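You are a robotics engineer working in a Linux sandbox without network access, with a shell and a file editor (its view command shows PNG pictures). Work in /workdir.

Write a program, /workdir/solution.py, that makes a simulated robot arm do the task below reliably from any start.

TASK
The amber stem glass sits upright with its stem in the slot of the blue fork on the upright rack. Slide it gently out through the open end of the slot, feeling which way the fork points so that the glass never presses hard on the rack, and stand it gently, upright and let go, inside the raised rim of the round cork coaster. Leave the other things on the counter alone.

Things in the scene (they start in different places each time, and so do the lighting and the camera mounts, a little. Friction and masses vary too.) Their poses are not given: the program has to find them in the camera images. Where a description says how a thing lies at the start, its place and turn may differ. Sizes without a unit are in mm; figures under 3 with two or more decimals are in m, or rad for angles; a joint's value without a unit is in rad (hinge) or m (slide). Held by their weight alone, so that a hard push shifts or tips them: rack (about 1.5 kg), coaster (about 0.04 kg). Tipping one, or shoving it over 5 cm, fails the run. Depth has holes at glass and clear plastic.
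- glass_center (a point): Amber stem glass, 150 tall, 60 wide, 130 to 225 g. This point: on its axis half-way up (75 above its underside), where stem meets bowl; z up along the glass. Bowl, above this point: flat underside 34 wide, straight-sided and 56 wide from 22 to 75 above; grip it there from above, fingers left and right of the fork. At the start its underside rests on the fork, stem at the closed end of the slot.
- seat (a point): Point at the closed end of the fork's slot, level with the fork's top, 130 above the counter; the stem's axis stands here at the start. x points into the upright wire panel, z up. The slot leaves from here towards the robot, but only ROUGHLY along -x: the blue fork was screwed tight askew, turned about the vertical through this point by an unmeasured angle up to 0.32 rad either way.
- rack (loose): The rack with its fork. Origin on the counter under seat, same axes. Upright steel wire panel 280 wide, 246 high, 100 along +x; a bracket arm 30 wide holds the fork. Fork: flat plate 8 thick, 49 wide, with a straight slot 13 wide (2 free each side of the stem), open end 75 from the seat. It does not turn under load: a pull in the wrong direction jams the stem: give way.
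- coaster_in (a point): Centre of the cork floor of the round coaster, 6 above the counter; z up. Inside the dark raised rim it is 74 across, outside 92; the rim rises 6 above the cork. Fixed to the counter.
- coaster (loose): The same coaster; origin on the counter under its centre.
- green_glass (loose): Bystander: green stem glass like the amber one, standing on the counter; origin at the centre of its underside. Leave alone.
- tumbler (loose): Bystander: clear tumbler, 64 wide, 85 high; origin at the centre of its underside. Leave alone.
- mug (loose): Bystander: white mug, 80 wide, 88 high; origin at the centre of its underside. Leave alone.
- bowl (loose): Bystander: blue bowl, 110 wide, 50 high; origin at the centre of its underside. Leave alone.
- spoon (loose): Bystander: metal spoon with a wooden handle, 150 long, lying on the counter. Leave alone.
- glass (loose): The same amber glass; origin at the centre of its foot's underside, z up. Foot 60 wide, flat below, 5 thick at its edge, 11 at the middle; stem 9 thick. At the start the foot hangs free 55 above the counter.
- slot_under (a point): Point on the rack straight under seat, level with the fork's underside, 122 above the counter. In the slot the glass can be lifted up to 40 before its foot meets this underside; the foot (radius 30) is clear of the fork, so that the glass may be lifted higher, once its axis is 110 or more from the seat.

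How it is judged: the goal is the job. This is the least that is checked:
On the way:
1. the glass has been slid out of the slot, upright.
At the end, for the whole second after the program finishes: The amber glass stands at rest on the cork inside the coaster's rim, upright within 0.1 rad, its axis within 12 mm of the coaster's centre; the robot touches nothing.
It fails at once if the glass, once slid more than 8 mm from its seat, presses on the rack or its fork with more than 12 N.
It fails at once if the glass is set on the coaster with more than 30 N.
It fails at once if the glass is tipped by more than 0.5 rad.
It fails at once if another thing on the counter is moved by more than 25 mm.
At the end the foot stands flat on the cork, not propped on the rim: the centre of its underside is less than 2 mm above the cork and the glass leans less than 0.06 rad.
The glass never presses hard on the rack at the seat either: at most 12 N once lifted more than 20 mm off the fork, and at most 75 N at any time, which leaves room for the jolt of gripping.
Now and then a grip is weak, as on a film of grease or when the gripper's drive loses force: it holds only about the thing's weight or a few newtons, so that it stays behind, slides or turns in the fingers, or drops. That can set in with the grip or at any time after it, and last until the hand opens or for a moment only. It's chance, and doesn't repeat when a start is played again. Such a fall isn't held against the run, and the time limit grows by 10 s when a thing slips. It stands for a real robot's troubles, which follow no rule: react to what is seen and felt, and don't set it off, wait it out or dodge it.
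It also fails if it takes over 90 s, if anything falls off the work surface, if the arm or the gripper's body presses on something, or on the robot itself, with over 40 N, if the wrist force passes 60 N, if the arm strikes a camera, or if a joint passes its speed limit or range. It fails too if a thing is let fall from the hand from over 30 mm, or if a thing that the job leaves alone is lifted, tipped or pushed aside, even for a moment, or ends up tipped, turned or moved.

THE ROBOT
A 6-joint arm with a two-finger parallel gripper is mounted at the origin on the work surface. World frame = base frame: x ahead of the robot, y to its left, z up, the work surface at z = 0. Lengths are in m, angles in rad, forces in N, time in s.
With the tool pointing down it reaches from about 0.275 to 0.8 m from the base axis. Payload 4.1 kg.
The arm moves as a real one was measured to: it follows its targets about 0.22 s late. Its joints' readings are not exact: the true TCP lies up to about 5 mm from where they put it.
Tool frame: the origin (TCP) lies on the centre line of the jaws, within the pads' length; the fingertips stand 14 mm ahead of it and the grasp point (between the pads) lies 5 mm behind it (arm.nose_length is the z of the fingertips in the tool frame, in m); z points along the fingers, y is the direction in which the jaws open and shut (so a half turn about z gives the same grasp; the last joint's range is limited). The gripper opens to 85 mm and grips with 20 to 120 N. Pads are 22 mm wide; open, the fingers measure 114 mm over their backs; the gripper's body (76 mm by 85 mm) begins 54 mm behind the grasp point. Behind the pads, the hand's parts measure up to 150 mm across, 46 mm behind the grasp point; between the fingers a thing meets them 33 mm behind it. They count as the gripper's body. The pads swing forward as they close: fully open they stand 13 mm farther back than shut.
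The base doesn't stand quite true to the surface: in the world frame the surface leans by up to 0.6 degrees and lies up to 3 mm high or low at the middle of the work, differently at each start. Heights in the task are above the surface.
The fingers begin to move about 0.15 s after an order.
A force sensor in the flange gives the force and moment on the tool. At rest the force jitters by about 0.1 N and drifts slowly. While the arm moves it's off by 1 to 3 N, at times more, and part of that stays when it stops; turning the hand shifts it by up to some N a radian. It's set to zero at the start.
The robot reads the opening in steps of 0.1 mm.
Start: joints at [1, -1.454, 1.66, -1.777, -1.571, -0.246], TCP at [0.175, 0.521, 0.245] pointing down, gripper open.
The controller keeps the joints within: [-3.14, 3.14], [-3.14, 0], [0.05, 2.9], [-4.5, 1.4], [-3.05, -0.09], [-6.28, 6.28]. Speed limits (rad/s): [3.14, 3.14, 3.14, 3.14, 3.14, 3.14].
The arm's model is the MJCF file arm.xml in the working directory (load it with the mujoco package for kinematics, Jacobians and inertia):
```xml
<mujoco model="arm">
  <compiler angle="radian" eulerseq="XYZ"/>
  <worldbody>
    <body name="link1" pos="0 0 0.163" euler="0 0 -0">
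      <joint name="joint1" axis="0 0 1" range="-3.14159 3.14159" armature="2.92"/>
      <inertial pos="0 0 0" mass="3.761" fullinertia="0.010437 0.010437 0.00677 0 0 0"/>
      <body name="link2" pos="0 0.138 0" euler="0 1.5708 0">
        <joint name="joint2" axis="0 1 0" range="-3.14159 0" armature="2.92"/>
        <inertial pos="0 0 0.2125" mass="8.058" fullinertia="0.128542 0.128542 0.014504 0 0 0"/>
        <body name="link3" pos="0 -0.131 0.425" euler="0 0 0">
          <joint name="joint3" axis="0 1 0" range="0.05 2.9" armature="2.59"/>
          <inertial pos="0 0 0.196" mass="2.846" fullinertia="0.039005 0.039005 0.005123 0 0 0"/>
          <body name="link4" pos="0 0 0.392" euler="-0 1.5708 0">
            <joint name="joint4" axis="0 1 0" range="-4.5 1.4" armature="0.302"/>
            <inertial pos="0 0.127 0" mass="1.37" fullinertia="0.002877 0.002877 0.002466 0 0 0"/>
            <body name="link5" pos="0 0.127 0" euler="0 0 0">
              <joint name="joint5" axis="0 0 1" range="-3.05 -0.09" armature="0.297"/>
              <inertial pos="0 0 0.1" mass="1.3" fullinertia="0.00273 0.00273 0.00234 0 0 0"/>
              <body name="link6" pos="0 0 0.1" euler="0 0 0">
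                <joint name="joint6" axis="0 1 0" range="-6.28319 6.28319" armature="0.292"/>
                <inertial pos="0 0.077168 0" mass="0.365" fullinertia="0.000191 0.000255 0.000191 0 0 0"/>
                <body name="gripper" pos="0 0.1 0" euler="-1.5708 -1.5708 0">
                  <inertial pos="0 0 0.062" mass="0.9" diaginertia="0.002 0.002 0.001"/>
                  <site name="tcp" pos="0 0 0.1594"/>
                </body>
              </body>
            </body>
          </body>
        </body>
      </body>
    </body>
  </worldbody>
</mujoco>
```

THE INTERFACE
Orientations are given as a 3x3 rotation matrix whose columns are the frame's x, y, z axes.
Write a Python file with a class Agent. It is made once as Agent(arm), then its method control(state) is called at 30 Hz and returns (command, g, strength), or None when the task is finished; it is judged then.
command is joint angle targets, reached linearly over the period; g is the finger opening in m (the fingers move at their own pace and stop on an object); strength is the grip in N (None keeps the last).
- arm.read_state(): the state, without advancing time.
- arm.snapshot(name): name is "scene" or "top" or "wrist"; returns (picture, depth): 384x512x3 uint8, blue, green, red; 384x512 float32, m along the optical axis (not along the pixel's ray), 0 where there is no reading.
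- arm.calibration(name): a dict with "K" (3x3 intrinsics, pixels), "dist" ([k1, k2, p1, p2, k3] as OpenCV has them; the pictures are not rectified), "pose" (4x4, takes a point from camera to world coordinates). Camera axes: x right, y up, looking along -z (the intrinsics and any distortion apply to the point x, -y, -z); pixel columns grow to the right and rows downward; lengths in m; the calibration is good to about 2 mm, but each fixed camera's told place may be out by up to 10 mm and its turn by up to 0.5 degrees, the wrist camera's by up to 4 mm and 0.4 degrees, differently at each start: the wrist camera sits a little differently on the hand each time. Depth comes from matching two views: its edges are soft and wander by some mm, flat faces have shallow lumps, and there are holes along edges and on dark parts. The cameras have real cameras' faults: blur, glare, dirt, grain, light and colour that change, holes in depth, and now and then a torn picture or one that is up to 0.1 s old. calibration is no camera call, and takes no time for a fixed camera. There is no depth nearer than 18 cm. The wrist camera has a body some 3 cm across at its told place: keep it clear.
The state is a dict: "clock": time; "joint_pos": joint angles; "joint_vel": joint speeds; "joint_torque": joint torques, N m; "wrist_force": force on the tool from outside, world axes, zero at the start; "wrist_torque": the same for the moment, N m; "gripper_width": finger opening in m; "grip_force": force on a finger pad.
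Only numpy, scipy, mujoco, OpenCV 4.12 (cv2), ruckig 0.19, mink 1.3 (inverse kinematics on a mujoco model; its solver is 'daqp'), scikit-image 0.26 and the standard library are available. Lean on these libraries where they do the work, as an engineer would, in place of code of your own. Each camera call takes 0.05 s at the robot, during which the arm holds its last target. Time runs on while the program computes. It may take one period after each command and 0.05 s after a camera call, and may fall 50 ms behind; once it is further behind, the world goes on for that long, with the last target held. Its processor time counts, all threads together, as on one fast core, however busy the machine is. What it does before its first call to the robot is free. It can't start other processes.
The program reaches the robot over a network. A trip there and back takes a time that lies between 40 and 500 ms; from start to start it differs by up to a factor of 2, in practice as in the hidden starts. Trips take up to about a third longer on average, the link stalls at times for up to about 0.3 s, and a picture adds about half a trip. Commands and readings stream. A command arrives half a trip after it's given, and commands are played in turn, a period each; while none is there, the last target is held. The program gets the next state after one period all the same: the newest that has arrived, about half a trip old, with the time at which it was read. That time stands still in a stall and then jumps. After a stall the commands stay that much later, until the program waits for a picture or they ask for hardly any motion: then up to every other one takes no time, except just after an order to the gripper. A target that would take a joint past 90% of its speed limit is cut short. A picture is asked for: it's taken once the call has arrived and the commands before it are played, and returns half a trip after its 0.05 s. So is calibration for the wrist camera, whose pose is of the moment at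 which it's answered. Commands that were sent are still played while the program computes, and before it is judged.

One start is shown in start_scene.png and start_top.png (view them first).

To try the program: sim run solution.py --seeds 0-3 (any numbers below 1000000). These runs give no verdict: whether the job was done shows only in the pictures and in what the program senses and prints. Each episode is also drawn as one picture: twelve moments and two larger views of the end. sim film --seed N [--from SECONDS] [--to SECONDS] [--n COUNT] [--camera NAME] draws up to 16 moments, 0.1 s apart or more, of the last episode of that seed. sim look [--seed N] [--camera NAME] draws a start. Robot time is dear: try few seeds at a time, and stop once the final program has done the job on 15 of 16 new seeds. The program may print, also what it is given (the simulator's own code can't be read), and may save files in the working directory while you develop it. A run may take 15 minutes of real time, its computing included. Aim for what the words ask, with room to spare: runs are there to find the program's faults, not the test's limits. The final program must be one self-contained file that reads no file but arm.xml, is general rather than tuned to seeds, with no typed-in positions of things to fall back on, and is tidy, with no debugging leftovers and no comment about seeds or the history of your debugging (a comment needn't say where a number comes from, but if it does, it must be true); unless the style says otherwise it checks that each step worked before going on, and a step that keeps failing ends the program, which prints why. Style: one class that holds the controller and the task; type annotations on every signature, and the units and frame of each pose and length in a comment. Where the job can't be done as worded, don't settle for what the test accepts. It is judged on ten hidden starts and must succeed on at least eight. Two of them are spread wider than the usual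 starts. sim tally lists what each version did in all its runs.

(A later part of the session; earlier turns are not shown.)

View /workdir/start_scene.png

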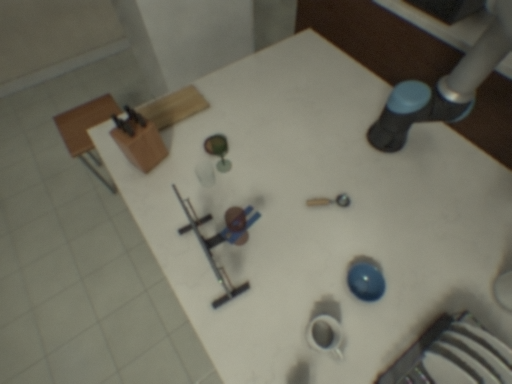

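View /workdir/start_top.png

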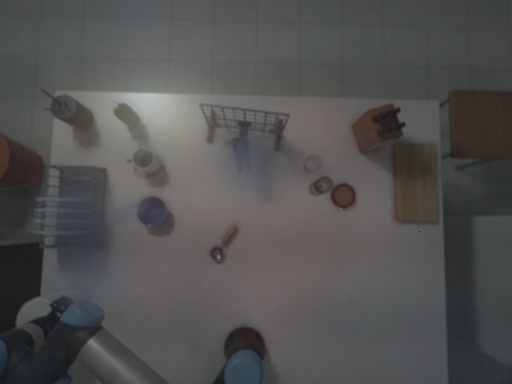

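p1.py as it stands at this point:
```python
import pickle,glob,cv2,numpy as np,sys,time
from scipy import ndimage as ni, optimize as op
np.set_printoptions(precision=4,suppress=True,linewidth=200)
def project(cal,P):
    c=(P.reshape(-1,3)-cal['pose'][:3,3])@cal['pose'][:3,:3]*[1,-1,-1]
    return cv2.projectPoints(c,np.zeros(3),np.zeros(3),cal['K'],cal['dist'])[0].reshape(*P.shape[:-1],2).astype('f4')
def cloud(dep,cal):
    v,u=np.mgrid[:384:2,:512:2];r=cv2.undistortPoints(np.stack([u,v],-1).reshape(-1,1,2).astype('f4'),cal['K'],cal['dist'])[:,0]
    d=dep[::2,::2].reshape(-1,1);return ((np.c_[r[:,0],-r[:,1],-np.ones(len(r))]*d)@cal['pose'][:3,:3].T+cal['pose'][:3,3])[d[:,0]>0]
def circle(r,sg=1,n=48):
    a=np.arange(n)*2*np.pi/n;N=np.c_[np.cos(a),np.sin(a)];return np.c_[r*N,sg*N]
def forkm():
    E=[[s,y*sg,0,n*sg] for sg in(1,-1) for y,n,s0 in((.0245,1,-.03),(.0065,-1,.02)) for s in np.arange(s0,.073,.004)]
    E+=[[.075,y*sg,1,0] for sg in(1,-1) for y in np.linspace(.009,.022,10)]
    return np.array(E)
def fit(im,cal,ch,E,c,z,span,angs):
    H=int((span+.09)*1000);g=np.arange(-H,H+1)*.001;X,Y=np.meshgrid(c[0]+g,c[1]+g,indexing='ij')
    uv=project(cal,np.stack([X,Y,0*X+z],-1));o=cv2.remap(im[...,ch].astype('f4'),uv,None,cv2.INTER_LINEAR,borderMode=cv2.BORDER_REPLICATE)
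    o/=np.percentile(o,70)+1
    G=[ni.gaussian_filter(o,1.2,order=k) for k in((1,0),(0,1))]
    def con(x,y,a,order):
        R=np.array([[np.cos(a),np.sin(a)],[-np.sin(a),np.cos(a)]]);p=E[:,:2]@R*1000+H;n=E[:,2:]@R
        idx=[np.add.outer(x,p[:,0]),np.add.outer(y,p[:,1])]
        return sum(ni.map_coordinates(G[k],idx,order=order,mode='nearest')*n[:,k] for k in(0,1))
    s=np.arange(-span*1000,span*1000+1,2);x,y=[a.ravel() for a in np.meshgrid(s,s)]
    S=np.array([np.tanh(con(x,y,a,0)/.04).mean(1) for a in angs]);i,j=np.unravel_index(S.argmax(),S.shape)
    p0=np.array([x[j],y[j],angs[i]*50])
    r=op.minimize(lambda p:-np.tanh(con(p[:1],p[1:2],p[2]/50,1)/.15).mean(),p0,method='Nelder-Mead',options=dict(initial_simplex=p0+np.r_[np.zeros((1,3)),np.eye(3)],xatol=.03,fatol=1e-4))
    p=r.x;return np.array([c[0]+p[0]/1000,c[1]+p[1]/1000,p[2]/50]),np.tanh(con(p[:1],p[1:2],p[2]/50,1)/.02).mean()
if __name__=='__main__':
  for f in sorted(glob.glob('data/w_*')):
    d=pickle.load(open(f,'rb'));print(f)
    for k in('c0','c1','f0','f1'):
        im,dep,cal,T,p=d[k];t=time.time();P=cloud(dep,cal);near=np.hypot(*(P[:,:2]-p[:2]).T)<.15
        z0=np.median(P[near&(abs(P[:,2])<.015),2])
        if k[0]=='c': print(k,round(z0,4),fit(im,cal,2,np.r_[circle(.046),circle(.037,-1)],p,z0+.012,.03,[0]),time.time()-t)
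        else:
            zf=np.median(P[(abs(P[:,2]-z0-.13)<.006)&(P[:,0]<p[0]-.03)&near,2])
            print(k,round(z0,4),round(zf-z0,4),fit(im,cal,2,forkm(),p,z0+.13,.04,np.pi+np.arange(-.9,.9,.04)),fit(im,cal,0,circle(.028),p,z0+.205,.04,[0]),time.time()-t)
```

```bash
cd /workdir; cat > solution.py <<'E'
"""Slide the amber stem glass out of the rack's fork and stand it on the coaster.

Units are m, rad, N and s. "World" is the robot's base frame as the joint readings give it.
A hand pose is (x, y, z, yaw): the TCP in the world, the fingers pointing down, and the
azimuth of the tool's x axis, which points to the wrist camera's side of the hand.
"""
from collections import deque
from typing import Any, Callable, Generator, Optional, Sequence

import cv2
import mink
import mujoco
import numpy as np
import ruckig
from scipy import ndimage, optimize
from scipy.spatial.transform import Rotation
from skimage.feature import peak_local_max
from skimage.graph import route_through_array

Steps = Generator[None, None, Any]  # yields once per control period
View = dict[str, np.ndarray]  # rectified "picture" and "depth" (m), "K", camera-to-world "pose"

PERIOD = 1 / 30  # s
TIME_LIMIT = 90.0  # s
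SLIP_ALLOWANCE = 10.0  # s added to the limit by a slip
MAX_GRIPS = 5

# The things, m. Heights are above the counter, or above the foot's underside for the glass.
GLASS_HEIGHT, SHOULDER_HEIGHT, BOWL_BASE_HEIGHT = 0.150, 0.097, 0.075
BOWL_RADIUS, BOWL_BASE_RADIUS, FOOT_RADIUS = 0.028, 0.017, 0.030
FORK_HEIGHT, FORK_HALF_WIDTH, SLOT_HALF_WIDTH, SLOT_LENGTH = 0.130, 0.0245, 0.0065, 0.075
HANG_HEIGHT = FORK_HEIGHT - BOWL_BASE_HEIGHT  # the foot, while the glass rests on the fork
CORK_HEIGHT, RIM_HEIGHT, CORK_RADIUS, COASTER_RADIUS = 0.006, 0.012, 0.037, 0.046

# The hand. Each box is (half size in tool x, in tool y, underside above the TCP), m.
HAND_BOXES = ((0.015, 0.062, -0.014), (0.040, 0.075, 0.040))
OPEN, NEARLY_SHUT, RELEASED = 0.085, 0.064, 0.078  # finger openings, m
GRIP_FORCE = 40.0  # N
STEM_LEVER = 0.225  # m from the force sensor down to the fork, with the glass in hand
YAW_LENGTH = 0.2  # m of path that 1 rad of yaw counts for

# The motions, m.
GRIP_HEIGHT = 0.125  # TCP above the foot's underside
HOVER = 0.070  # TCP above the grip, to look at the standing glass
TRAVEL_HEIGHT = 0.350  # TCP above the counter, clear of everything on it
SLOT_LIFT = 0.008  # bowl above the fork while sliding
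EXIT_DISTANCE = 0.125  # from the seat along the slot, where the whole glass is clear
CARRY_HEIGHT = 0.025  # foot above the counter, low so that a fall is short
REACH = (0.30, 0.80)  # from the base axis

CELL = 0.004  # m, side of a cell of the counter map
MAP_CORNER = np.array([0.0, -REACH[1]])  # world (x, y) of cell (0, 0), m
MAP_SHAPE = (round(REACH[1] / CELL), round(2 * REACH[1] / CELL))
RED, BLUE_GREEN = (0.0, 0.0, 1.0), (0.5, 0.5, 0.0)  # weights of the picture's channels
GOOD_FIT = 0.5  # least share of an outline that must show in the picture


class Agent:
    """Controller and task. The task is a generator that sets the hand's target each period."""

    def __init__(self, arm: Any) -> None:
        self.arm = arm
        self.model = mujoco.MjModel.from_xml_path("arm.xml")
        self.data = mujoco.MjData(self.model)
        self.ik = mink.Configuration(self.model)
        self.ik_task = mink.FrameTask("tcp", "site", position_cost=1.0, orientation_cost=1.0)
        self.cells = MAP_CORNER + CELL * np.moveaxis(np.indices(MAP_SHAPE), 0, -1)  # world xy, m

        self.state: dict[str, Any] = {}
        self.fresh = False  # whether the state is newer than the one before
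        self.loads: deque[np.ndarray] = deque(maxlen=4)  # latest loads, world axes, N
        self.tare = np.zeros(3)  # world axes, N
        self.target = np.zeros(4)  # hand pose
        self.opening = OPEN  # m
        self.deadline = TIME_LIMIT  # s

        self.lenses: dict[str, dict[str, np.ndarray]] = {}  # calibrations by camera name
        self.mount = np.eye(4)  # wrist camera to tool frame, m
        self.heights = np.zeros(MAP_SHAPE)  # obstacles above the counter, m
        self.coaster = np.zeros(3)  # on the counter under the coaster's centre, world, m
        self.seat = np.zeros(3)  # on the counter under the seat, world, m
        self.slot_yaw = 0.0  # azimuth from the seat to the slot's open end, rad
        self.held = np.zeros(3)  # the foot's centre from the TCP, in axes turned by the yaw, m
        self.steps = self.task()

    def control(self, state: dict[str, Any]) -> Optional[tuple[np.ndarray, float, float]]:
        self.fresh = state["clock"] != self.state.get("clock")
        self.state = state
        if self.fresh:
            # The moment measures sideways pushes on the glass far more steadily than the force.
            moment = state["wrist_torque"] / STEM_LEVER
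            self.loads.append(np.array([-moment[1], moment[0], state["wrist_force"][2]]))
        try:
            next(self.steps)
        except StopIteration:
            return None
        except RuntimeError as reason:
            self.say(f"gave up: {reason}")
            return None
        return self.joint_targets(), self.opening, GRIP_FORCE

    def say(self, text: str) -> None:
        print(f"{self.state['clock']:5.1f} s  {text}")

    # ------------------------------------------------------------------ the task

    def task(self) -> Steps:
        self.ik.update(self.state["joint_pos"])
        self.target = self.hand_pose()
        foot = yield from self.survey()  # centre of the foot's underside, world, m
        for _ in range(MAX_GRIPS):
            if self.state["clock"] > self.deadline - 15.0:
                raise RuntimeError("no time is left for another grip")
            in_fork = foot[2] - self.counter_z(foot) > HANG_HEIGHT / 2
            placed = ((yield from self.grip(foot, in_fork))
                      and (not in_fork or (yield from self.slide_out()))
                      and (yield from self.carry())
                      and (yield from self.set_down()))
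            last_seen = self.foot_in_hand()
            if not placed:
                yield from self.put_down_here()
            yield from self.let_go()
            foot, lean = yield from self.find_glass(last_seen)
            miss = np.linalg.norm(foot[:2] - self.coaster[:2])
            self.say(f"glass stands {miss * 1e3:.1f} mm from the coaster's centre, "
                     f"leaning {lean:.3f} rad")
            if miss < CORK_RADIUS - FOOT_RADIUS + 0.001 and lean < 0.06:
                self.say("done")
                return
        raise RuntimeError(f"the glass is not on the coaster after {MAX_GRIPS} grips")

    def survey(self) -> Steps:
        """Find the coaster, the fork and the obstacles; returns the glass's foot (world, m)."""
        self.lenses = {name: self.arm.calibration(name) for name in ("top", "scene", "wrist")}
        self.mount = np.linalg.inv(self.tool_frame()) @ self.lenses["wrist"]["pose"]
        top, scene = self.picture("top"), self.picture("scene")
        coaster_guesses, fork_guesses = self.guess_places([top, scene])

        coaster_yaw = yield from self.find_coaster(coaster_guesses)
        glass, mount_error = yield from self.find_fork(fork_guesses)
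        self.mount[:2, 3] -= mount_error * (1, -1)  # the tool's y axis points to the right
        self.coaster[:2] -= (self.turn(coaster_yaw) @ (*mount_error, 0))[:2]
        self.map_obstacles(top)
        self.say(f"coaster at {self.coaster.round(3)}, seat at {self.seat.round(3)}, "
                 f"slot towards {self.slot_yaw:.3f} rad")
        return np.array([*glass, self.seat[2] + HANG_HEIGHT])

    def find_coaster(self, guesses: np.ndarray) -> Steps:
        """Try each guess (world xy, m) with the wrist camera; returns the view's yaw (rad)."""
        for guess in guesses:
            yaw = np.arctan2(guess[1], guess[0])
            yield from self.travel(self.viewpoint(guess, 0.24, yaw))
            for _ in range(2):
                view = yield from self.look()
                floor = np.array([*guess, self.measure_counter_z(view, guess)])
                span = np.arange(-0.04, 0.041, 0.002)
                offset, quality = self.fit(view, RED, self.coaster_outline(), floor, 0.0,
                                           x=span, y=span)
                if quality > GOOD_FIT:
                    self.coaster = floor + offset[:3]
                    return yaw
        raise RuntimeError("the coaster was not found")

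    def find_fork(self, guesses: np.ndarray) -> Steps:
        """Measure glass and fork from two sides, which also shows the camera's mounting error.

        Returns the glass's axis (world xy, m) and that error (xy in axes turned by the yaw, m).
        """
        for guess in guesses:
            yaw = np.arctan2(guess[1], guess[0])
            first = yield from self.view_fork(guess + 0.03 * self.turn(yaw)[:2, 0], yaw)
            if first is None:
                continue
            second = yield from self.view_fork(first[0], first[2])
            if second is None or abs(first[2] - second[2]) > 0.08:
                continue
            near, far = self.turn(yaw)[:2, :2], self.turn(first[2])[:2, :2]
            error = np.linalg.solve(near - far, first[0] - second[0])
            self.seat = (first[1] + second[1]) / 2
            self.seat[:2] -= (near + far) @ error / 2
            self.slot_yaw = (first[2] + second[2]) / 2
            return second[0] - far @ error, error
        raise RuntimeError("the fork with the glass in it was not found")

    def view_fork(self, guess: np.ndarray, yaw: float) -> Steps:
        """Look down at a guess (world xy, m) with the hand at a yaw (rad).

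        Returns the glass's axis (world xy, m), the counter under the seat (world, m) and
        the slot's azimuth (rad), or None if they don't show.
        """
        for _ in range(3):
            yield from self.travel(self.viewpoint(guess, 0.28, yaw))
            view = yield from self.look()
            floor = np.array([*guess, self.measure_counter_z(view, guess)])
            span = np.arange(-0.05, 0.051, 0.002)
            rim = self.arc(BOWL_RADIUS, HANG_HEIGHT + GLASS_HEIGHT, 0, 2 * np.pi, 48)
            offset, quality = self.fit(view, BLUE_GREEN, rim, floor, 0.0, x=span, y=span)
            if quality < GOOD_FIT:
                continue
            axis = floor + offset[:3]
            guess = axis[:2]
            if np.linalg.norm(offset[:2]) > 0.025:
                continue
            to_robot = np.arctan2(axis[1], axis[0]) + np.pi
            span = np.arange(-0.004, 0.0041, 0.002)
            offset, quality = self.fit(view, RED, self.fork_outline(), axis, to_robot,
                                       x=span, y=span, yaw=np.arange(-1.3, 1.3, 0.02))
            if quality > GOOD_FIT:
                return guess, axis + self.turn(to_robot) @ offset[:3], to_robot + offset[5]
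        return None

    def find_glass(self, guess: np.ndarray) -> Steps:
        """Find the standing glass near a guess (world, m); returns its foot and lean (rad)."""
        for attempt in range(4):
            view = yield from self.look()
            yaw = self.target[3]
            span = np.arange(-0.021, 0.022, 0.003) if attempt == 0 else np.arange(-0.07, 0.07, 0.003)
            fits = []
            for height in (0.0, HANG_HEIGHT):
                origin = np.array([*guess[:2], self.counter_z(guess) + height + GRIP_HEIGHT])
                offset, quality = self.fit(view, BLUE_GREEN, self.glass_outline(view, origin, yaw),
                                           origin, yaw, x=span, y=span)
                place = origin + self.turn(yaw) @ offset[:3]
                if height == 0.0 or self.over_fork(place):
                    fits.append((quality, height, place))
            quality, height, place = max(fits, key=lambda found: found[0])
            if quality < 0.7 * GOOD_FIT:
                continue
            guess = place
            if np.linalg.norm(place[:2] - self.target[:2]) > 0.02:
                yield from self.move([*place[:2], max(self.target[2], place[2] + HOVER), yaw], 0.2)
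                continue
            if height == 0.0 and np.linalg.norm(place[:2] - self.coaster[:2]) < CORK_RADIUS:
                place[2] += CORK_HEIGHT
            span, tilts = np.arange(-0.004, 0.0041, 0.002), np.arange(-0.18, 0.181, 0.03)
            offset, quality = self.fit(view, BLUE_GREEN, self.glass_outline(view, place, yaw),
                                       place, yaw, x=span, y=span, roll=tilts, pitch=tilts)
            if quality > GOOD_FIT:
                place += self.turn(yaw) @ offset[:3]
                return place - (0, 0, GRIP_HEIGHT), float(np.hypot(offset[3], offset[4]))
        raise RuntimeError("the glass is not seen standing where it left the hand")

    def grip(self, foot: np.ndarray, in_fork: bool) -> Steps:
        """Grip the bowl above a foot (world, m) and lift it; returns whether it came along."""
        place = foot + (0, 0, GRIP_HEIGHT)
        yaw = self.slot_yaw if in_fork else self.roomy_yaw(place)
        self.opening = OPEN
        self.held = np.array([0.0, 0.0, -GRIP_HEIGHT])
        yield from self.move([*place[:2], place[2] + HOVER, yaw], 0.3)
        yield from self.zero_load()
        if not (yield from self.move([*place, yaw], 0.06, lambda: self.load()[2] > 5.0)):
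            self.say("the hand met something on the way down")
            return False
        self.opening = NEARLY_SHUT
        yield from self.zero_load()
        self.opening = 0.0
        yield from self.wait(2.0, lambda: self.state["grip_force"] > GRIP_FORCE / 2)
        yield from self.wait(0.2)
        if not self.grip_is_firm():
            self.say("the grip is not firm")
            return False
        yield from self.move(self.target + (0, 0, SLOT_LIFT, 0), 0.02)
        return (yield from self.check_hold())

    def slide_out(self) -> Steps:
        """Draw the stem along the slot, giving way sideways and steering by what it feels."""
        heading, speed, peak = self.slot_yaw, 0.0, 0.0  # rad, m/s, N
        weight = self.load()[2]  # N, negative
        looked = False
        start = self.state["clock"]
        while (travelled := self.along_slot(self.target)[0]) < SLOT_LENGTH + 0.008:
            if self.state["clock"] - start > 20.0 or self.load()[:2] @ self.load()[:2] > 6.0 ** 2:
                self.say("the stem is jammed in the slot")
                return False
            axes = self.turn(heading)
            drag, side, _ = axes.T @ self.load()
            peak = max(peak, np.hypot(drag, side))
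            last_chance = not looked and travelled > SLOT_LENGTH - 0.025
            if last_chance or not self.grip_is_firm() or self.load()[2] - weight > 1.2:
                looked, speed = looked or last_chance, 0.0
                if not (yield from self.check_hold()):
                    return False
                weight = self.load()[2]
                continue
            if self.fresh:
                give = np.clip(0.0012 * (side - np.clip(side, -0.4, 0.4)), -0.003, 0.003)  # m/s
                wanted = 0.018 * np.clip(1.3 - np.hypot(drag, side) / 1.5, 0.15, 1.0)
                speed = min(wanted, speed + 0.06 * PERIOD)
                heading += give * PERIOD / 0.06
                self.target[:3] += axes @ (speed, give, 0.0) * PERIOD
            yield
        self.say(f"stem is out of the slot; it pressed with at most {peak:.1f} N and "
                 f"steered by {heading - self.slot_yaw:.3f} rad")
        rest = self.turn(heading)[:, 0] * (EXIT_DISTANCE - travelled)
        return (yield from self.carry_along(np.array([self.target, self.target + (*rest, 0)])))

    def carry(self) -> Steps:
        """Bring the foot over the coaster; returns whether the glass is still held."""
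        route, height = self.plan_route(self.target[:2], self.coaster[:2])
        yaw = self.roomy_yaw(self.coaster + (0, 0, CORK_HEIGHT + GRIP_HEIGHT))
        levels = [self.counter_z(point) + height - self.held[2] for point in route]
        path = np.column_stack([route, levels, np.full(len(route), self.target[3])])
        self.say(f"carrying the glass {height * 1e3:.0f} mm above the counter")
        if not (yield from self.carry_along(np.vstack([self.target, path]))):
            return False
        yield from self.move([*self.target[:3], yaw], 0.15)
        return (yield from self.check_hold())

    def carry_along(self, path: np.ndarray) -> Steps:
        """Follow hand poses, stopping to look when the load or the grip changes."""
        def disturbed() -> bool:
            change = self.load() - usual
            return not self.grip_is_firm() or np.hypot(*change[:2]) > 0.9 or change[2] > 1.3

        for _ in range(8):
            usual = self.load()
            if (yield from self.follow(path, 0.07, disturbed)):
                return True
            if not (yield from self.check_hold()):
                return False
            if np.hypot(*(self.load() - usual)[:2]) > 1.5:
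                break
            length = np.linalg.norm(np.diff(path[:, :3], axis=0), axis=1)
            apart = np.linalg.norm(path[:, :3] - self.target[:3], axis=1)
            leg = np.argmin(apart[:-1] + apart[1:] - length)
            path = np.vstack([self.target, path[leg + 1:]])
        self.say("the glass meets something on its way")
        return False

    def set_down(self) -> Steps:
        """Lower the foot onto the cork by touch; returns whether it came to rest there."""
        foot = self.coaster + (0, 0, CORK_HEIGHT)
        pose = np.array([*(foot - self.turn(self.target[3]) @ self.held), self.target[3]])
        yield from self.move([*pose[:2], *self.target[2:]], 0.03)
        touch = yield from self.lower_to(pose[2])
        if touch is None:
            self.say("the foot did not meet the cork")
            return False
        self.say(f"the foot touched {(touch - pose[2]) * 1e3:.1f} mm above the expected cork")
        return True

    def put_down_here(self) -> Steps:
        """After a failed step, rest a glass that is still in the fingers on what is under it."""
        if not self.has_bowl():
            return
        foot = self.foot_in_hand()
        if not self.over_fork(foot) and self.beside_fork(foot):
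            rest = self.turn(self.slot_yaw)[:, 0] * (EXIT_DISTANCE - self.along_slot(foot)[0])
            yield from self.move(self.target + (*rest, 0), 0.06)
            foot = self.foot_in_hand()
        support = HANG_HEIGHT if self.over_fork(foot) else 0.0
        if np.linalg.norm(foot[:2] - self.coaster[:2]) < COASTER_RADIUS + FOOT_RADIUS:
            support = RIM_HEIGHT
        gap = foot[2] - self.counter_z(foot) - support
        if gap > 0.002:
            yield from self.lower_to(self.target[2] - gap)

    def lower_to(self, level: float) -> Steps:
        """Lower the hand until the glass touches, which is expected at a TCP level (world, m).

        Returns the level of the touch, or None if there was none.
        """
        if self.target[2] > level + 0.005:
            usual = self.load()[2]
            yield from self.move([*self.target[:2], level + 0.005, self.target[3]], 0.025,
                                 lambda: self.load()[2] - usual > 2.5 or not self.has_bowl())
        yield from self.settle()
        yield from self.wait(0.15)
        usual = self.load()[2]
        while self.target[2] > level - 0.009 and self.has_bowl():
            if self.load()[2] - usual > 1.5:
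                touch = self.hand_pose()[2]
                yield from self.move([*self.target[:2], touch, self.target[3]], 0.02)
                return touch
            if self.fresh:
                self.target[2] -= 0.0022 * PERIOD
            yield
        return None

    def let_go(self) -> Steps:
        """Open the fingers and rise to look at the glass."""
        yield from self.settle()
        if self.state["gripper_width"] > BOWL_RADIUS:  # shut fingers may be inside the bowl
            self.opening = RELEASED
            yield from self.wait(2.0, lambda: self.state["gripper_width"] > RELEASED - 0.003)
            if self.state["gripper_width"] < NEARLY_SHUT:
                raise RuntimeError("the fingers do not open")
        yield from self.move(self.target + (0, 0, HOVER, 0), 0.12)
        if self.opening < NEARLY_SHUT:
            self.opening = OPEN
            yield from self.wait(2.0, lambda: self.state["gripper_width"] > RELEASED)
        self.opening = OPEN

    # ------------------------------------------------------------------ the glass in the hand

    def has_bowl(self) -> bool:
        return abs(self.state["gripper_width"] - 2 * BOWL_RADIUS) < 0.006

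    def grip_is_firm(self) -> bool:
        return self.has_bowl() and self.state["grip_force"] > GRIP_FORCE / 2

    def foot_in_hand(self) -> np.ndarray:
        """Where the held glass's foot is: world, m."""
        return self.target[:3] + self.turn(self.target[3]) @ self.held

    def check_hold(self) -> Steps:
        """See where the glass sits in the fingers; returns whether it is still held well."""
        problem = "is out of the fingers"
        for _ in range(2):
            if not self.has_bowl():
                break
            view = yield from self.look()
            hand = self.hand_pose()
            outline = self.glass_outline(view, hand[:3], hand[3])
            span = np.array([-0.002, 0.0, 0.002])
            offset, quality = self.fit(view, BLUE_GREEN, outline, hand[:3], hand[3],
                                       x=span * 2, y=span, z=np.arange(-0.036, 0.007, 0.003),
                                       pitch=np.arange(-0.3, 0.31, 0.025))
            if quality < GOOD_FIT:
                problem = "does not show in the fingers"
                continue
            axis = Rotation.from_euler("y", offset[4]).apply((0, 0, 1))
            self.held = offset[:3] - GRIP_HEIGHT * axis
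            if offset[2] > -0.004 and abs(offset[4]) < 0.12 and self.grip_is_firm():
                return True
            problem = (f"has slid {-offset[2] * 1e3:.0f} mm and turned {offset[4]:.2f} rad "
                       f"in a grip of {self.state['grip_force']:.0f} N")
        self.say(f"slip: the glass {problem}")
        self.deadline = TIME_LIMIT + SLIP_ALLOWANCE
        return False

    # ------------------------------------------------------------------ places and routes

    @staticmethod
    def turn(yaw: float) -> np.ndarray:
        """The world's axes turned about z by a yaw (rad), as columns."""
        cos, sin = np.cos(yaw), np.sin(yaw)
        return np.array([[cos, -sin, 0.0], [sin, cos, 0.0], [0.0, 0.0, 1.0]])

    def counter_z(self, point: np.ndarray) -> float:
        """The counter's level (world, m) under a point, from its levels at seat and coaster."""
        line = self.coaster - self.seat
        share = (point[:2] - self.seat[:2]) @ line[:2] / (line[:2] @ line[:2])
        return self.seat[2] + np.clip(share, 0, 1) * line[2]

    def along_slot(self, points: np.ndarray) -> np.ndarray:
        """World points as (along the slot, to its left) from the seat, m."""
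        return (points[..., :2] - self.seat[:2]) @ self.turn(self.slot_yaw)[:2, :2]

    def over_fork(self, point: np.ndarray) -> bool:
        """Whether the fork can bear a glass whose axis is at a point (world, m)."""
        along, across = self.along_slot(point)
        return -0.01 < along < SLOT_LENGTH - 0.004 and abs(across) < FORK_HALF_WIDTH

    def beside_fork(self, point: np.ndarray) -> bool:
        """Whether a bowl lowered at a point (world, m) would meet the fork's tips."""
        along, across = self.along_slot(point)
        return 0 < along < SLOT_LENGTH + FOOT_RADIUS + 0.005 and abs(across) < FORK_HALF_WIDTH

    def viewpoint(self, place: np.ndarray, height: float, yaw: float) -> np.ndarray:
        """The hand pose at a height (world, m) with the camera nearly over a place (world xy)."""
        camera = self.turn(yaw) @ (self.mount[0, 3] - 0.015, -self.mount[1, 3], 0.0)
        return np.array([*(place - camera[:2]), height, yaw])

    def roomy_yaw(self, place: np.ndarray) -> float:
        """A yaw (rad) near the present one at which the open hand fits at a place (world, m)."""
        level = place[2] - self.counter_z(place)

        def merit(change: float) -> float:
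            local = np.abs((self.cells - place[:2]) @ self.turn(self.target[3] + change)[:2, :2])
            room = 0.02
            for *half, underside in HAND_BOXES:
                near = local[self.heights > level + underside - 0.01] - half
                room = min(room, near.max(axis=1).min(initial=room))
            return room - 0.005 * abs(change)

        return self.target[3] + max(np.linspace(-1.5, 1.5, 11), key=merit)

    def plan_route(self, start: np.ndarray, goal: np.ndarray) -> tuple[np.ndarray, float]:
        """A route (world xy, m) round the obstacles, and the foot's height above the counter."""
        def gap(height: float, radius: float) -> np.ndarray:
            return CELL * ndimage.distance_transform_edt(self.heights < height) - radius

        room = np.minimum.reduce([gap(CARRY_HEIGHT - 0.005, FOOT_RADIUS),
                                  gap(CARRY_HEIGHT + GRIP_HEIGHT - 0.025, 0.045),
                                  gap(CARRY_HEIGHT + GRIP_HEIGHT + 0.025, 0.080)])
        cost = (1 + 40 * np.exp(-np.maximum(room, -0.03) / 0.01)
                + 4 * np.exp(-np.maximum(gap(0.006, FOOT_RADIUS), 0) / 0.01)
                + 1000 * (np.linalg.norm(self.cells, axis=-1) < REACH[0]))
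        ends = np.clip(np.round((np.array([start, goal]) - MAP_CORNER) / CELL).astype(int),
                       0, np.subtract(MAP_SHAPE, 1))
        steps, _ = route_through_array(cost, tuple(ends[0]), tuple(ends[1]))
        route = np.vstack([start, MAP_CORNER + CELL * np.array(steps)[1:-1], goal])
        padded = np.pad(route, ((12, 12), (0, 0)), mode="reflect", reflect_type="odd")
        route = ndimage.gaussian_filter1d(padded, 3.0, axis=0)[12:-12]

        # The glass is known to fit at both ends, so only the part between them is judged.
        between = np.linalg.norm(route[:, None] - (start, goal), axis=-1).min(axis=1) > 0.025
        passed = tuple(np.round((route[between] - MAP_CORNER) / CELL).astype(int).T)
        if room[passed].min(initial=1.0) > 0.008:
            return route, CARRY_HEIGHT
        tallest = ndimage.maximum_filter(self.heights, round(0.1 / CELL))[passed].max()
        return route, max(tallest + 0.02, CARRY_HEIGHT)

    # ------------------------------------------------------------------ the fixed cameras

    def height_map(self, view: View) -> tuple[np.ndarray, np.ndarray]:
        """Per cell the highest point above the counter (m) and the counter's place (world, m)."""
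        points = self.cloud(view, 1)
        reach = np.linalg.norm(points[:, :2], axis=1)
        flat = points[(points[:, 0] > 0) & (reach < REACH[1]) & (np.abs(points[:, 2]) < 0.03)][::7]
        plane = np.zeros(3)  # z = plane @ (x, y, 1)
        for tolerance in (0.03, 0.01, 0.005):
            near = flat[np.abs(flat[:, 2] - flat[:, :2] @ plane[:2] - plane[2]) < tolerance]
            plane = np.linalg.lstsq(np.c_[near[:, :2], np.ones(len(near))], near[:, 2])[0]
        index = np.round((points[:, :2] - MAP_CORNER) / CELL).astype(int)
        inside = np.all((index >= 0) & (index < MAP_SHAPE), axis=1)
        heights = np.zeros(MAP_SHAPE)
        above = points[:, 2] - points[:, :2] @ plane[:2] - plane[2]
        np.maximum.at(heights, tuple(index[inside].T), above[inside])
        return heights, np.dstack([self.cells, self.cells @ plane[:2] + plane[2]])

    def guess_places(self, views: Sequence[View]) -> tuple[np.ndarray, np.ndarray]:
        """Likely places (world xy, m) of the coaster and of the fork, the likeliest first."""
        radius = CELL * np.hypot(*np.mgrid[-17:18, -17:18])

        def ring(layer: np.ndarray, inner: float, outer: float) -> np.ndarray:
            kernel = ((radius >= inner) & (radius <= outer)).astype(float)
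            return cv2.filter2D(layer.astype(float), -1, kernel / kernel.sum())

        coaster, fork = np.zeros(MAP_SHAPE), np.zeros(MAP_SHAPE)
        for view in views:
            heights, counter = self.height_map(view)
            picture = np.log(view["picture"] + 3.0)

            # The coaster: a warm disc in a dark ring, with nothing tall on it.
            colour = self.sample(view, picture, counter + (0, 0, RIM_HEIGHT))
            warmth, light = colour[..., 2] - colour[..., 0], colour[..., 2]
            rim = ring(light, CORK_RADIUS, COASTER_RADIUS)
            score = np.minimum.reduce([ring(warmth, 0, 0.032) - ring(warmth, 0.052, 0.064),
                                       ring(light, 0.052, 0.064) - rim,
                                       2 * (ring(light, 0, 0.032) - rim)])
            score = np.maximum(score, 0) * (ring(heights > 0.03, 0, CORK_RADIUS) < 0.1)
            coaster += ndimage.gaussian_filter(score, 2.0)

            # The fork: a bluish plate at its known height, with little else tall close by.
            colour = self.sample(view, picture, counter + (0, 0, FORK_HEIGHT))
            blueness = colour[..., 0] - colour[..., 2]
            blueness -= ring(blueness, 0.045, 0.065)
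            plate = np.abs(heights - FORK_HEIGHT) < 0.012
            score = ring(plate * (0.1 + np.clip(blueness, 0, 0.5)), 0, 0.03)
            fork += score * (1 - ring(heights > 0.03, 0.04, 0.065)) ** 4

        reach = np.linalg.norm(self.cells, axis=-1)
        reachable = (reach > REACH[0]) & (reach < REACH[1])
        peaks = [peak_local_max(score * reachable, min_distance=12, num_peaks=3)
                 for score in (coaster, fork)]
        return MAP_CORNER + CELL * peaks[0], MAP_CORNER + CELL * peaks[1]

    def map_obstacles(self, top: View) -> None:
        """Fill the height map from the top view, shifted to agree with the wrist camera."""
        counter = self.height_map(top)[1]
        level = counter[tuple(np.round((self.coaster[:2] - MAP_CORNER) / CELL).astype(int))][2]
        span = np.arange(-0.03, 0.031, 0.002)
        offset, quality = self.fit(top, RED, self.coaster_outline(),
                                   np.array([*self.coaster[:2], level]), 0.0, x=span, y=span)
        if quality > GOOD_FIT:
            top["pose"][:2, 3] -= offset[:2]
        heights, counter = self.height_map(top)
        heights[(heights < 0.02) & (ndimage.uniform_filter(heights, 3) < 0.007)] = 0.0

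        # Glassware gives no depth: a sizeable hole counts as a glass standing there.
        holes = ndimage.binary_fill_holes(top["depth"] == 0) & ~(
            ndimage.distance_transform_edt(top["depth"] > 0) > 10)
        holes = ndimage.binary_opening(holes, iterations=4)
        heights[(self.sample(top, holes.astype(float), counter) > 0.5)
                & (heights < 0.02)] = GLASS_HEIGHT

        along, across = np.moveaxis(self.along_slot(self.cells), -1, 0)
        heights[(along > -0.05) & (along < SLOT_LENGTH + 0.03) & (np.abs(across) < 0.06)] = 0.0
        heights[(along > -0.05) & (along < SLOT_LENGTH)
                & (np.abs(across) < FORK_HALF_WIDTH)] = FORK_HEIGHT
        heights[np.linalg.norm(self.cells - self.coaster[:2], axis=-1) < COASTER_RADIUS + 0.008] = 0
        self.heights = heights

    # ------------------------------------------------------------------ pictures and outlines

    def picture(self, name: str) -> View:
        picture, depth = self.arm.snapshot(name)
        self.state = self.arm.read_state()
        lens = self.lenses[name]
        maps = cv2.initUndistortRectifyMap(lens["K"], lens["dist"], None, lens["K"],
                                           depth.shape[::-1], cv2.CV_32FC1)
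        return {"picture": cv2.remap(picture.astype(np.float32), *maps, cv2.INTER_LINEAR),
                "depth": cv2.remap(depth, *maps, cv2.INTER_NEAREST), "K": lens["K"],
                "pose": self.tool_frame() @ self.mount if name == "wrist" else lens["pose"].copy()}

    def look(self) -> Steps:
        """Let the arm come to rest; returns the wrist camera's view."""
        yield from self.settle()
        yield from self.wait(0.1)
        return self.picture("wrist")

    @staticmethod
    def cloud(view: View, stride: int) -> np.ndarray:
        """The points (world, m) that every stride-th pixel's depth gives."""
        rows, columns = stride * np.array(np.nonzero(view["depth"][::stride, ::stride]))
        rays = np.c_[columns, rows, np.ones(len(rows))] @ np.linalg.inv(view["K"]).T * (1, -1, -1)
        points = rays * view["depth"][rows, columns, None]
        return points @ view["pose"][:3, :3].T + view["pose"][:3, 3]

    def measure_counter_z(self, view: View, place: np.ndarray) -> float:
        """The counter's level (world, m) round a place (world xy, m)."""
        points = self.cloud(view, 3)
        near = (np.linalg.norm(points[:, :2] - place, axis=1) < 0.15) & (np.abs(points[:, 2]) < 0.02)
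        if near.sum() < 50:
            raise RuntimeError("the wrist camera gives no depth on the counter")
        return float(np.median(points[near, 2]))

    @staticmethod
    def sample(view: View, layer: np.ndarray, points: np.ndarray) -> np.ndarray:
        """A layer of a view's picture where it shows a 2-D array of points (world, m)."""
        lens = view["K"] @ (view["pose"][:3, :3] * (1, -1, -1)).T
        pixels = (points - view["pose"][:3, 3]) @ lens.T
        pixels = (pixels[..., :2] / pixels[..., 2:]).astype(np.float32)
        return cv2.remap(layer, pixels, None, cv2.INTER_LINEAR, borderMode=cv2.BORDER_REPLICATE)

    def fit(self, view: View, channels: Sequence[float], outline: np.ndarray, origin: np.ndarray,
            heading: float, **grids: np.ndarray) -> tuple[np.ndarray, float]:
        """Place an outline on the picture's edges: search the grids, then refine.

        The outline's frame lies at an origin (world, m), turned about z by a heading (rad).
        Returns its offset in that frame (x, y, z in m; roll, pitch, yaw in rad), of which only
        the parts with a grid are free, and the share of the outline that shows.
        """
        light = cv2.GaussianBlur(view["picture"] @ np.float32(channels), (0, 0), 1.0)
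        dim = 0.5 * np.percentile(light[::8, ::8], 70) + 1.0
        pixel = np.linalg.norm(origin + outline[0, :3] - view["pose"][:3, 3]) / view["K"][0, 0]
        sides = np.vstack([outline[:, :3] + sign * 1.2 * pixel * outline[:, 3:] for sign in (1, -1)])
        free = [("x", "y", "z", "roll", "pitch", "yaw").index(name) for name in grids]
        unit = np.array([0.001, 0.001, 0.001, 0.01, 0.01, 0.015])[free]

        def offsets(values: np.ndarray) -> np.ndarray:
            full = np.zeros((len(values), 6))
            full[:, free] = values
            return full

        def score(values: np.ndarray, scale: float) -> np.ndarray:
            full = offsets(values)
            axes = self.turn(heading) @ Rotation.from_euler("xyz", full[:, 3:]).as_matrix()
            centres = origin + full[:, :3] @ self.turn(heading).T
            points = sides @ axes.transpose(0, 2, 1) + centres[:, None]
            bright, dark = np.split(self.sample(view, light, points), 2, axis=1)
            return np.tanh((bright - dark) / (bright + dark + dim) / scale).mean(axis=1)

        trials = np.stack(np.meshgrid(*grids.values()), axis=-1).reshape(-1, len(free))
        best = trials[np.argmax(score(trials, 0.05))] / unit
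        simplex = best + np.vstack([np.zeros(len(free)), np.eye(len(free))])
        best = optimize.minimize(lambda values: -score(values[None] * unit, 0.12)[0], best,
                                 method="Nelder-Mead",
                                 options={"initial_simplex": simplex, "xatol": 0.05}).x[None] * unit
        return offsets(best)[0], float(score(best, 0.02)[0])

    @staticmethod
    def arc(radius: float, z: float, start: float, stop: float, count: int,
            bright_outside: bool = True) -> np.ndarray:
        """An outline: rows of a point (m) and the unit normal towards the brighter side."""
        angles = np.linspace(start, stop, count)
        normals = np.c_[np.cos(angles), np.sin(angles), np.zeros(count)]
        return np.c_[radius * normals + (0, 0, z), normals if bright_outside else -normals]

    def coaster_outline(self) -> np.ndarray:
        """The dark rim's edges, from the counter under the coaster's centre."""
        return np.vstack([self.arc(COASTER_RADIUS, RIM_HEIGHT, 0, 2 * np.pi, 48),
                          self.arc(CORK_RADIUS, CORK_HEIGHT, 0, 2 * np.pi, 32, False)])

    @staticmethod
    def fork_outline() -> np.ndarray:
        """The prongs' edges, from the counter under the seat, x towards the open end."""
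        rows = []
        for side in (1, -1):
            rows += [(x, side * FORK_HALF_WIDTH, FORK_HEIGHT, 0, side, 0)
                     for x in np.linspace(0.0, SLOT_LENGTH - 0.002, 20)]
            rows += [(x, side * SLOT_HALF_WIDTH, FORK_HEIGHT, 0, -side, 0)
                     for x in np.linspace(0.02, SLOT_LENGTH - 0.002, 14)]
            rows += [(SLOT_LENGTH, side * y, FORK_HEIGHT, 1, 0, 0)
                     for y in np.linspace(SLOT_HALF_WIDTH + 0.002, FORK_HALF_WIDTH - 0.002, 8)]
        return np.array(rows)

    def glass_outline(self, view: View, origin: np.ndarray, heading: float) -> np.ndarray:
        """The glass's edges as seen from above and to one side, from its grip point.

        That point is taken to be near an origin (world, m); x lies along a heading (rad).
        """
        camera = self.turn(heading).T @ (view["pose"][:3, 3] - origin)
        front = np.arctan2(camera[1], camera[0])
        top, shoulder = GLASS_HEIGHT - GRIP_HEIGHT, SHOULDER_HEIGHT - GRIP_HEIGHT
        return np.vstack([
            self.arc(BOWL_RADIUS, top, front + 1.3, front + 2 * np.pi - 1.3, 28),
            self.arc(BOWL_RADIUS - 0.002, top, front - 0.9, front + 0.9, 14, False),
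            self.arc(BOWL_RADIUS, shoulder, front - 1.1, front + 1.1, 20),
            self.arc(BOWL_BASE_RADIUS, BOWL_BASE_HEIGHT - GRIP_HEIGHT, front + 2.0,
                     front + 2 * np.pi - 2.0, 10, False),
            self.arc(FOOT_RADIUS, 0.003 - GRIP_HEIGHT, front - 1.5, front + 1.5, 24)])

    # ------------------------------------------------------------------ motion and touch

    def tool_frame(self) -> np.ndarray:
        """The measured tool frame in the world, 4x4, m."""
        self.data.qpos[:] = self.state["joint_pos"]
        mujoco.mj_kinematics(self.model, self.data)
        frame = np.eye(4)
        frame[:3, :3] = self.data.site("tcp").xmat.reshape(3, 3)
        frame[:3, 3] = self.data.site("tcp").xpos
        return frame

    def hand_pose(self) -> np.ndarray:
        """The measured hand pose, its yaw within half a turn of the target's."""
        frame = self.tool_frame()
        yaw = np.unwrap([self.target[3], np.arctan2(frame[1, 0], frame[0, 0])])[1]
        return np.array([*frame[:3, 3], yaw])

    def joint_targets(self) -> np.ndarray:
        frame = np.eye(4)
        frame[:3, :3] = self.turn(self.target[3]) * (1, -1, -1)
        frame[:3, 3] = self.target[:3]
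        self.ik_task.set_target(mink.SE3.from_matrix(frame))
        for _ in range(2):
            velocity = mink.solve_ik(self.ik, [self.ik_task], PERIOD, "daqp", damping=1e-5, limits=[])
            self.ik.integrate_inplace(velocity, PERIOD)
        return self.ik.q

    def load(self) -> np.ndarray:
        """The smoothed push on the held glass since the last zeroing: world axes, N."""
        return np.mean(self.loads, axis=0) - self.tare

    def zero_load(self) -> Steps:
        yield from self.settle()
        yield from self.wait(0.15)
        self.tare = np.mean(self.loads, axis=0)

    def wait(self, duration: float, until: Optional[Callable[[], bool]] = None) -> Steps:
        """Hold the target for a duration (s), or until a condition is met."""
        for _ in range(round(duration / PERIOD)):
            if until is not None and until():
                return
            yield

    def settle(self) -> Steps:
        def arrived() -> bool:
            error = (self.hand_pose() - self.target) * (1, 1, 1, YAW_LENGTH)
            return np.linalg.norm(error) < 0.0007 and np.abs(self.state["joint_vel"]).max() < 0.01

        yield from self.wait(1.5, arrived)

    def travel(self, pose: np.ndarray) -> Steps:
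        """Move the empty hand to a hand pose, going over the top of everything if it is far."""
        if np.hypot(*pose[:2]) > REACH[1]:
            pose = np.array([*(pose[:2] * REACH[1] / np.hypot(*pose[:2])), *pose[2:]])
        if np.linalg.norm(pose[:2] - self.target[:2]) > 0.15:
            yield from self.move([*self.target[:2], TRAVEL_HEIGHT, self.target[3]], 0.4)
            yield from self.move([*pose[:2], TRAVEL_HEIGHT, pose[3]], 0.4)
        yield from self.move(pose, 0.35)

    def move(self, pose: Sequence[float], speed: float,
             stop: Optional[Callable[[], bool]] = None) -> Steps:
        """Go straight to a hand pose at a speed (m/s); returns whether it got there."""
        return (yield from self.follow(np.array([self.target, pose]), speed, stop))

    def follow(self, path: np.ndarray, speed: float,
               stop: Optional[Callable[[], bool]] = None) -> Steps:
        """Follow hand poses at a speed (m/s); returns whether it got to the last one.

        When the stop condition is met, the hand goes back to where it was measured then.
        """
        legs = np.linalg.norm(np.diff(path, axis=0) * (1, 1, 1, YAW_LENGTH), axis=1)
        distance = np.r_[0.0, np.cumsum(legs)]
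        if distance[-1] < 1e-5:
            return True
        request, profile = ruckig.InputParameter(1), ruckig.Trajectory(1)
        request.current_position, request.target_position = [0.0], [distance[-1]]
        request.max_velocity = [speed]
        request.max_acceleration = [np.clip(4 * speed, 0.1, 1.0)]
        request.max_jerk = [np.clip(30 * speed, 1.0, 6.0)]
        ruckig.Ruckig(1).calculate(request, profile)
        for time in np.arange(PERIOD, profile.duration + PERIOD, PERIOD):
            if stop is not None and stop():
                yield from self.move(self.hand_pose(), 0.15)
                return False
            reached = profile.at_time(min(time, profile.duration))[0][0]
            self.target = np.array([np.interp(reached, distance, column) for column in path.T])
            yield
        return True
E
cat > off.py <<'E'
import pickle,glob,cv2,numpy as np,time
from solution import *
np.set_printoptions(precision=4,suppress=True,linewidth=200)
A=Agent(None)
def V(t):
    im,dep,c=t[:3];maps=cv2.initUndistortRectifyMap(c['K'],c['dist'],None,c['K'],(512,384),cv2.CV_32FC1)
    return dict(picture=cv2.remap(im.astype('f4'),*maps,cv2.INTER_LINEAR),depth=cv2.remap(dep,*maps,cv2.INTER_NEAREST),K=c['K'],pose=c['pose'].copy())
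def draw(v,ol,o,h,off):
    im=v['picture'];im=(np.clip(im/np.percentile(im,90),0,1)**.6*255).astype('u1');im=cv2.resize(im,None,fx=2,fy=2)
    P=ol[:,:3]@(A.turn(h)@Rotation.from_euler('xyz',off[3:]).as_matrix()).T+o+A.turn(h)@off[:3]
    p=(P-v['pose'][:3,3])@(v['K']@(v['pose'][:3,:3]*(1,-1,-1)).T).T;p=p[:,:2]/p[:,2:]*2+.5
    for q in p: cv2.circle(im,tuple(np.round(q).astype(int)),1,(0,255,0),-1)
    return im[200:720,260:720]
if __name__=='__main__':
  rows=[]
  for f in sorted(glob.glob('data/[swx]_*')):
    d=pickle.load(open(f,'rb'));t=time.time();c,k=A.guess_places([V(d['top']),V(d['scene'])]);print(f,c.ravel(),k.ravel(),time.time()-t)
    if 'c0' in d:
        v=V(d['c0']);sp=np.arange(-.04,.041,.002);print(' coaster',A.fit(v,RED,A.coaster_outline(),np.r_[c[0],A.measure_counter_z(v,c[0])],0,x=sp,y=sp))
    if 'h0' in d:
        r=[]
        for n in('h0','h1','h2','h3','h4'):
            v=V(d[n]);o=d[n][3][:3,3];h=d[n][4][3];ol=A.glass_outline(v,o,h);sp=np.array([-.002,0,.002]);t=time.time()
            off,q=A.fit(v,BLUE_GREEN,ol,o,h,x=sp*2,y=sp*2,z=np.arange(-.036,.007,.003),pitch=np.arange(-.3,.31,.025));print(' ',n,off,q,time.time()-t)
            if n in('h1','h2','h3'): r.append(draw(v,ol,o,h,off))
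        v=V(d['e0']);o=d['h4'][3][:3,3];ol=A.glass_outline(v,o,h);sp=np.arange(-.004,.0041,.002);ti=np.arange(-.18,.181,.03)
        off,q=A.fit(v,BLUE_GREEN,ol,o,h,x=sp,y=sp,roll=ti,pitch=ti);print('  e0',off,q);r.append(draw(v,ol,o,h,off));rows.append(np.hstack(r))
        P=A.cloud(V(d['h2']),1);P=P[(P[:,2]<.05)&(np.hypot(*(P[:,:2]-d['h2'][4][:2]).T)<.13)];print('  spoon',np.percentile(P[:,2],[50,97,99,99.9])-np.median(P[:,2]))
  cv2.imwrite('m.png',np.vstack(rows))
E
python off.py
```

View /workdir/m.png

```text
data/s_1799216007968.pkl [ 0.496 -0.212  0.548 -0.58   0.652 -0.112] [ 0.62  -0.004  0.7   -0.004  0.18   0.576] 1.0588343143463135
data/w_1799216163318.pkl [ 0.508 -0.196  0.504 -0.596  0.052  0.624] [ 0.624 -0.04   0.704 -0.036  0.5    0.548] 0.7635116577148438
 coaster (array([-0.0009, -0.0007,  0.    ,  0.    ,  0.    ,  0.    ]), 0.9433140754699707)
data/w_1799216164448.pkl [ 0.608 -0.184  0.068  0.624  0.064  0.748] [0.604 0.136 0.68  0.132 0.432 0.56 ] 0.8310847282409668
 coaster (array([-0.0028, -0.0112,  0.    ,  0.    ,  0.    ,  0.    ]), 0.8973830938339233)
data/w_1799216165814.pkl [ 0.548 -0.164  0.124  0.724  0.368  0.088] [0.584 0.044 0.672 0.048 0.492 0.564] 0.9282634258270264
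 coaster (array([-0.0014, -0.0107,  0.    ,  0.    ,  0.    ,  0.    ]), 0.999984860420227)
data/w_1799216166155.pkl [ 0.564 -0.252  0.508 -0.592  0.372  0.012] [0.62  0.012 0.188 0.588 0.492 0.556] 0.604677677154541
 coaster (array([ 0.0069, -0.0051,  0.    ,  0.    ,  0.    ,  0.    ]), 0.9607155919075012)
data/x_1799216418861.pkl [ 0.528 -0.136  0.676 -0.052  0.364  0.708] [0.584 0.048 0.656 0.028 0.448 0.56 ] 1.1834790706634521
 coaster (array([ 0.0038, -0.0068,  0.    ,  0.    ,  0.    ,  0.    ]), 0.9999925494194031)
  h0 [ 0.0017 -0.002  -0.0034  0.     -0.0092  0.    ] 0.5931933522224426 0.6748342514038086
  h1 [ 0.0021 -0.0019 -0.0025  0.     -0.008   0.    ] 0.5859280228614807 0.12372779846191406
  h2 [ 0.0018 -0.0022 -0.0032  0.     -0.0073  0.    ] 0.7388237118721008 0.12387418746948242
  h3 [ 0.0002 -0.0025 -0.0036  0.     -0.0228  0.    ] 0.5046050548553467 0.19737911224365234
  h4 [-0.0037 -0.0013 -0.0161  0.     -0.2017  0.    ] 0.3682701885700226 0.10570597648620605
  e0 [ 0.005  -0.0036  0.     -0.0914 -0.1354  0.    ] 0.4800764322280884
  spoon [0.     0.0073 0.0119 0.0134]
data/x_1799216425582.pkl [ 0.588 -0.36   0.512 -0.596  0.108  0.716] [0.536 0.1   0.62  0.12  0.188 0.576] 0.8048398494720459
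 coaster (array([-0.0041, -0.0023,  0.    ,  0.    ,  0.    ,  0.    ]), 0.8944703936576843)
  h0 [-0.0005 -0.0036 -0.0032  0.     -0.0023  0.    ] 0.4596007168292999 0.9628853797912598
  h1 [-0.0016 -0.0022 -0.0013  0.     -0.0164  0.    ] 0.4276294410228729 0.6930549144744873
  h2 [-0.0012 -0.0022 -0.0012  0.     -0.0124  0.    ] 0.631884753704071 0.12311029434204102
  h3 [-0.0001 -0.0011 -0.0114  0.     -0.1525  0.    ] 0.24697725474834442 0.08838820457458496
  h4 [ 0.0024 -0.0062  0.0051  0.     -0.167   0.    ] 0.4493529498577118 0.1054837703704834
  e0 [ 0.0007 -0.0036  0.     -0.1163 -0.0609  0.    ] 0.36534014344215393
  spoon [0.     0.0169 0.0193 0.0206]
```

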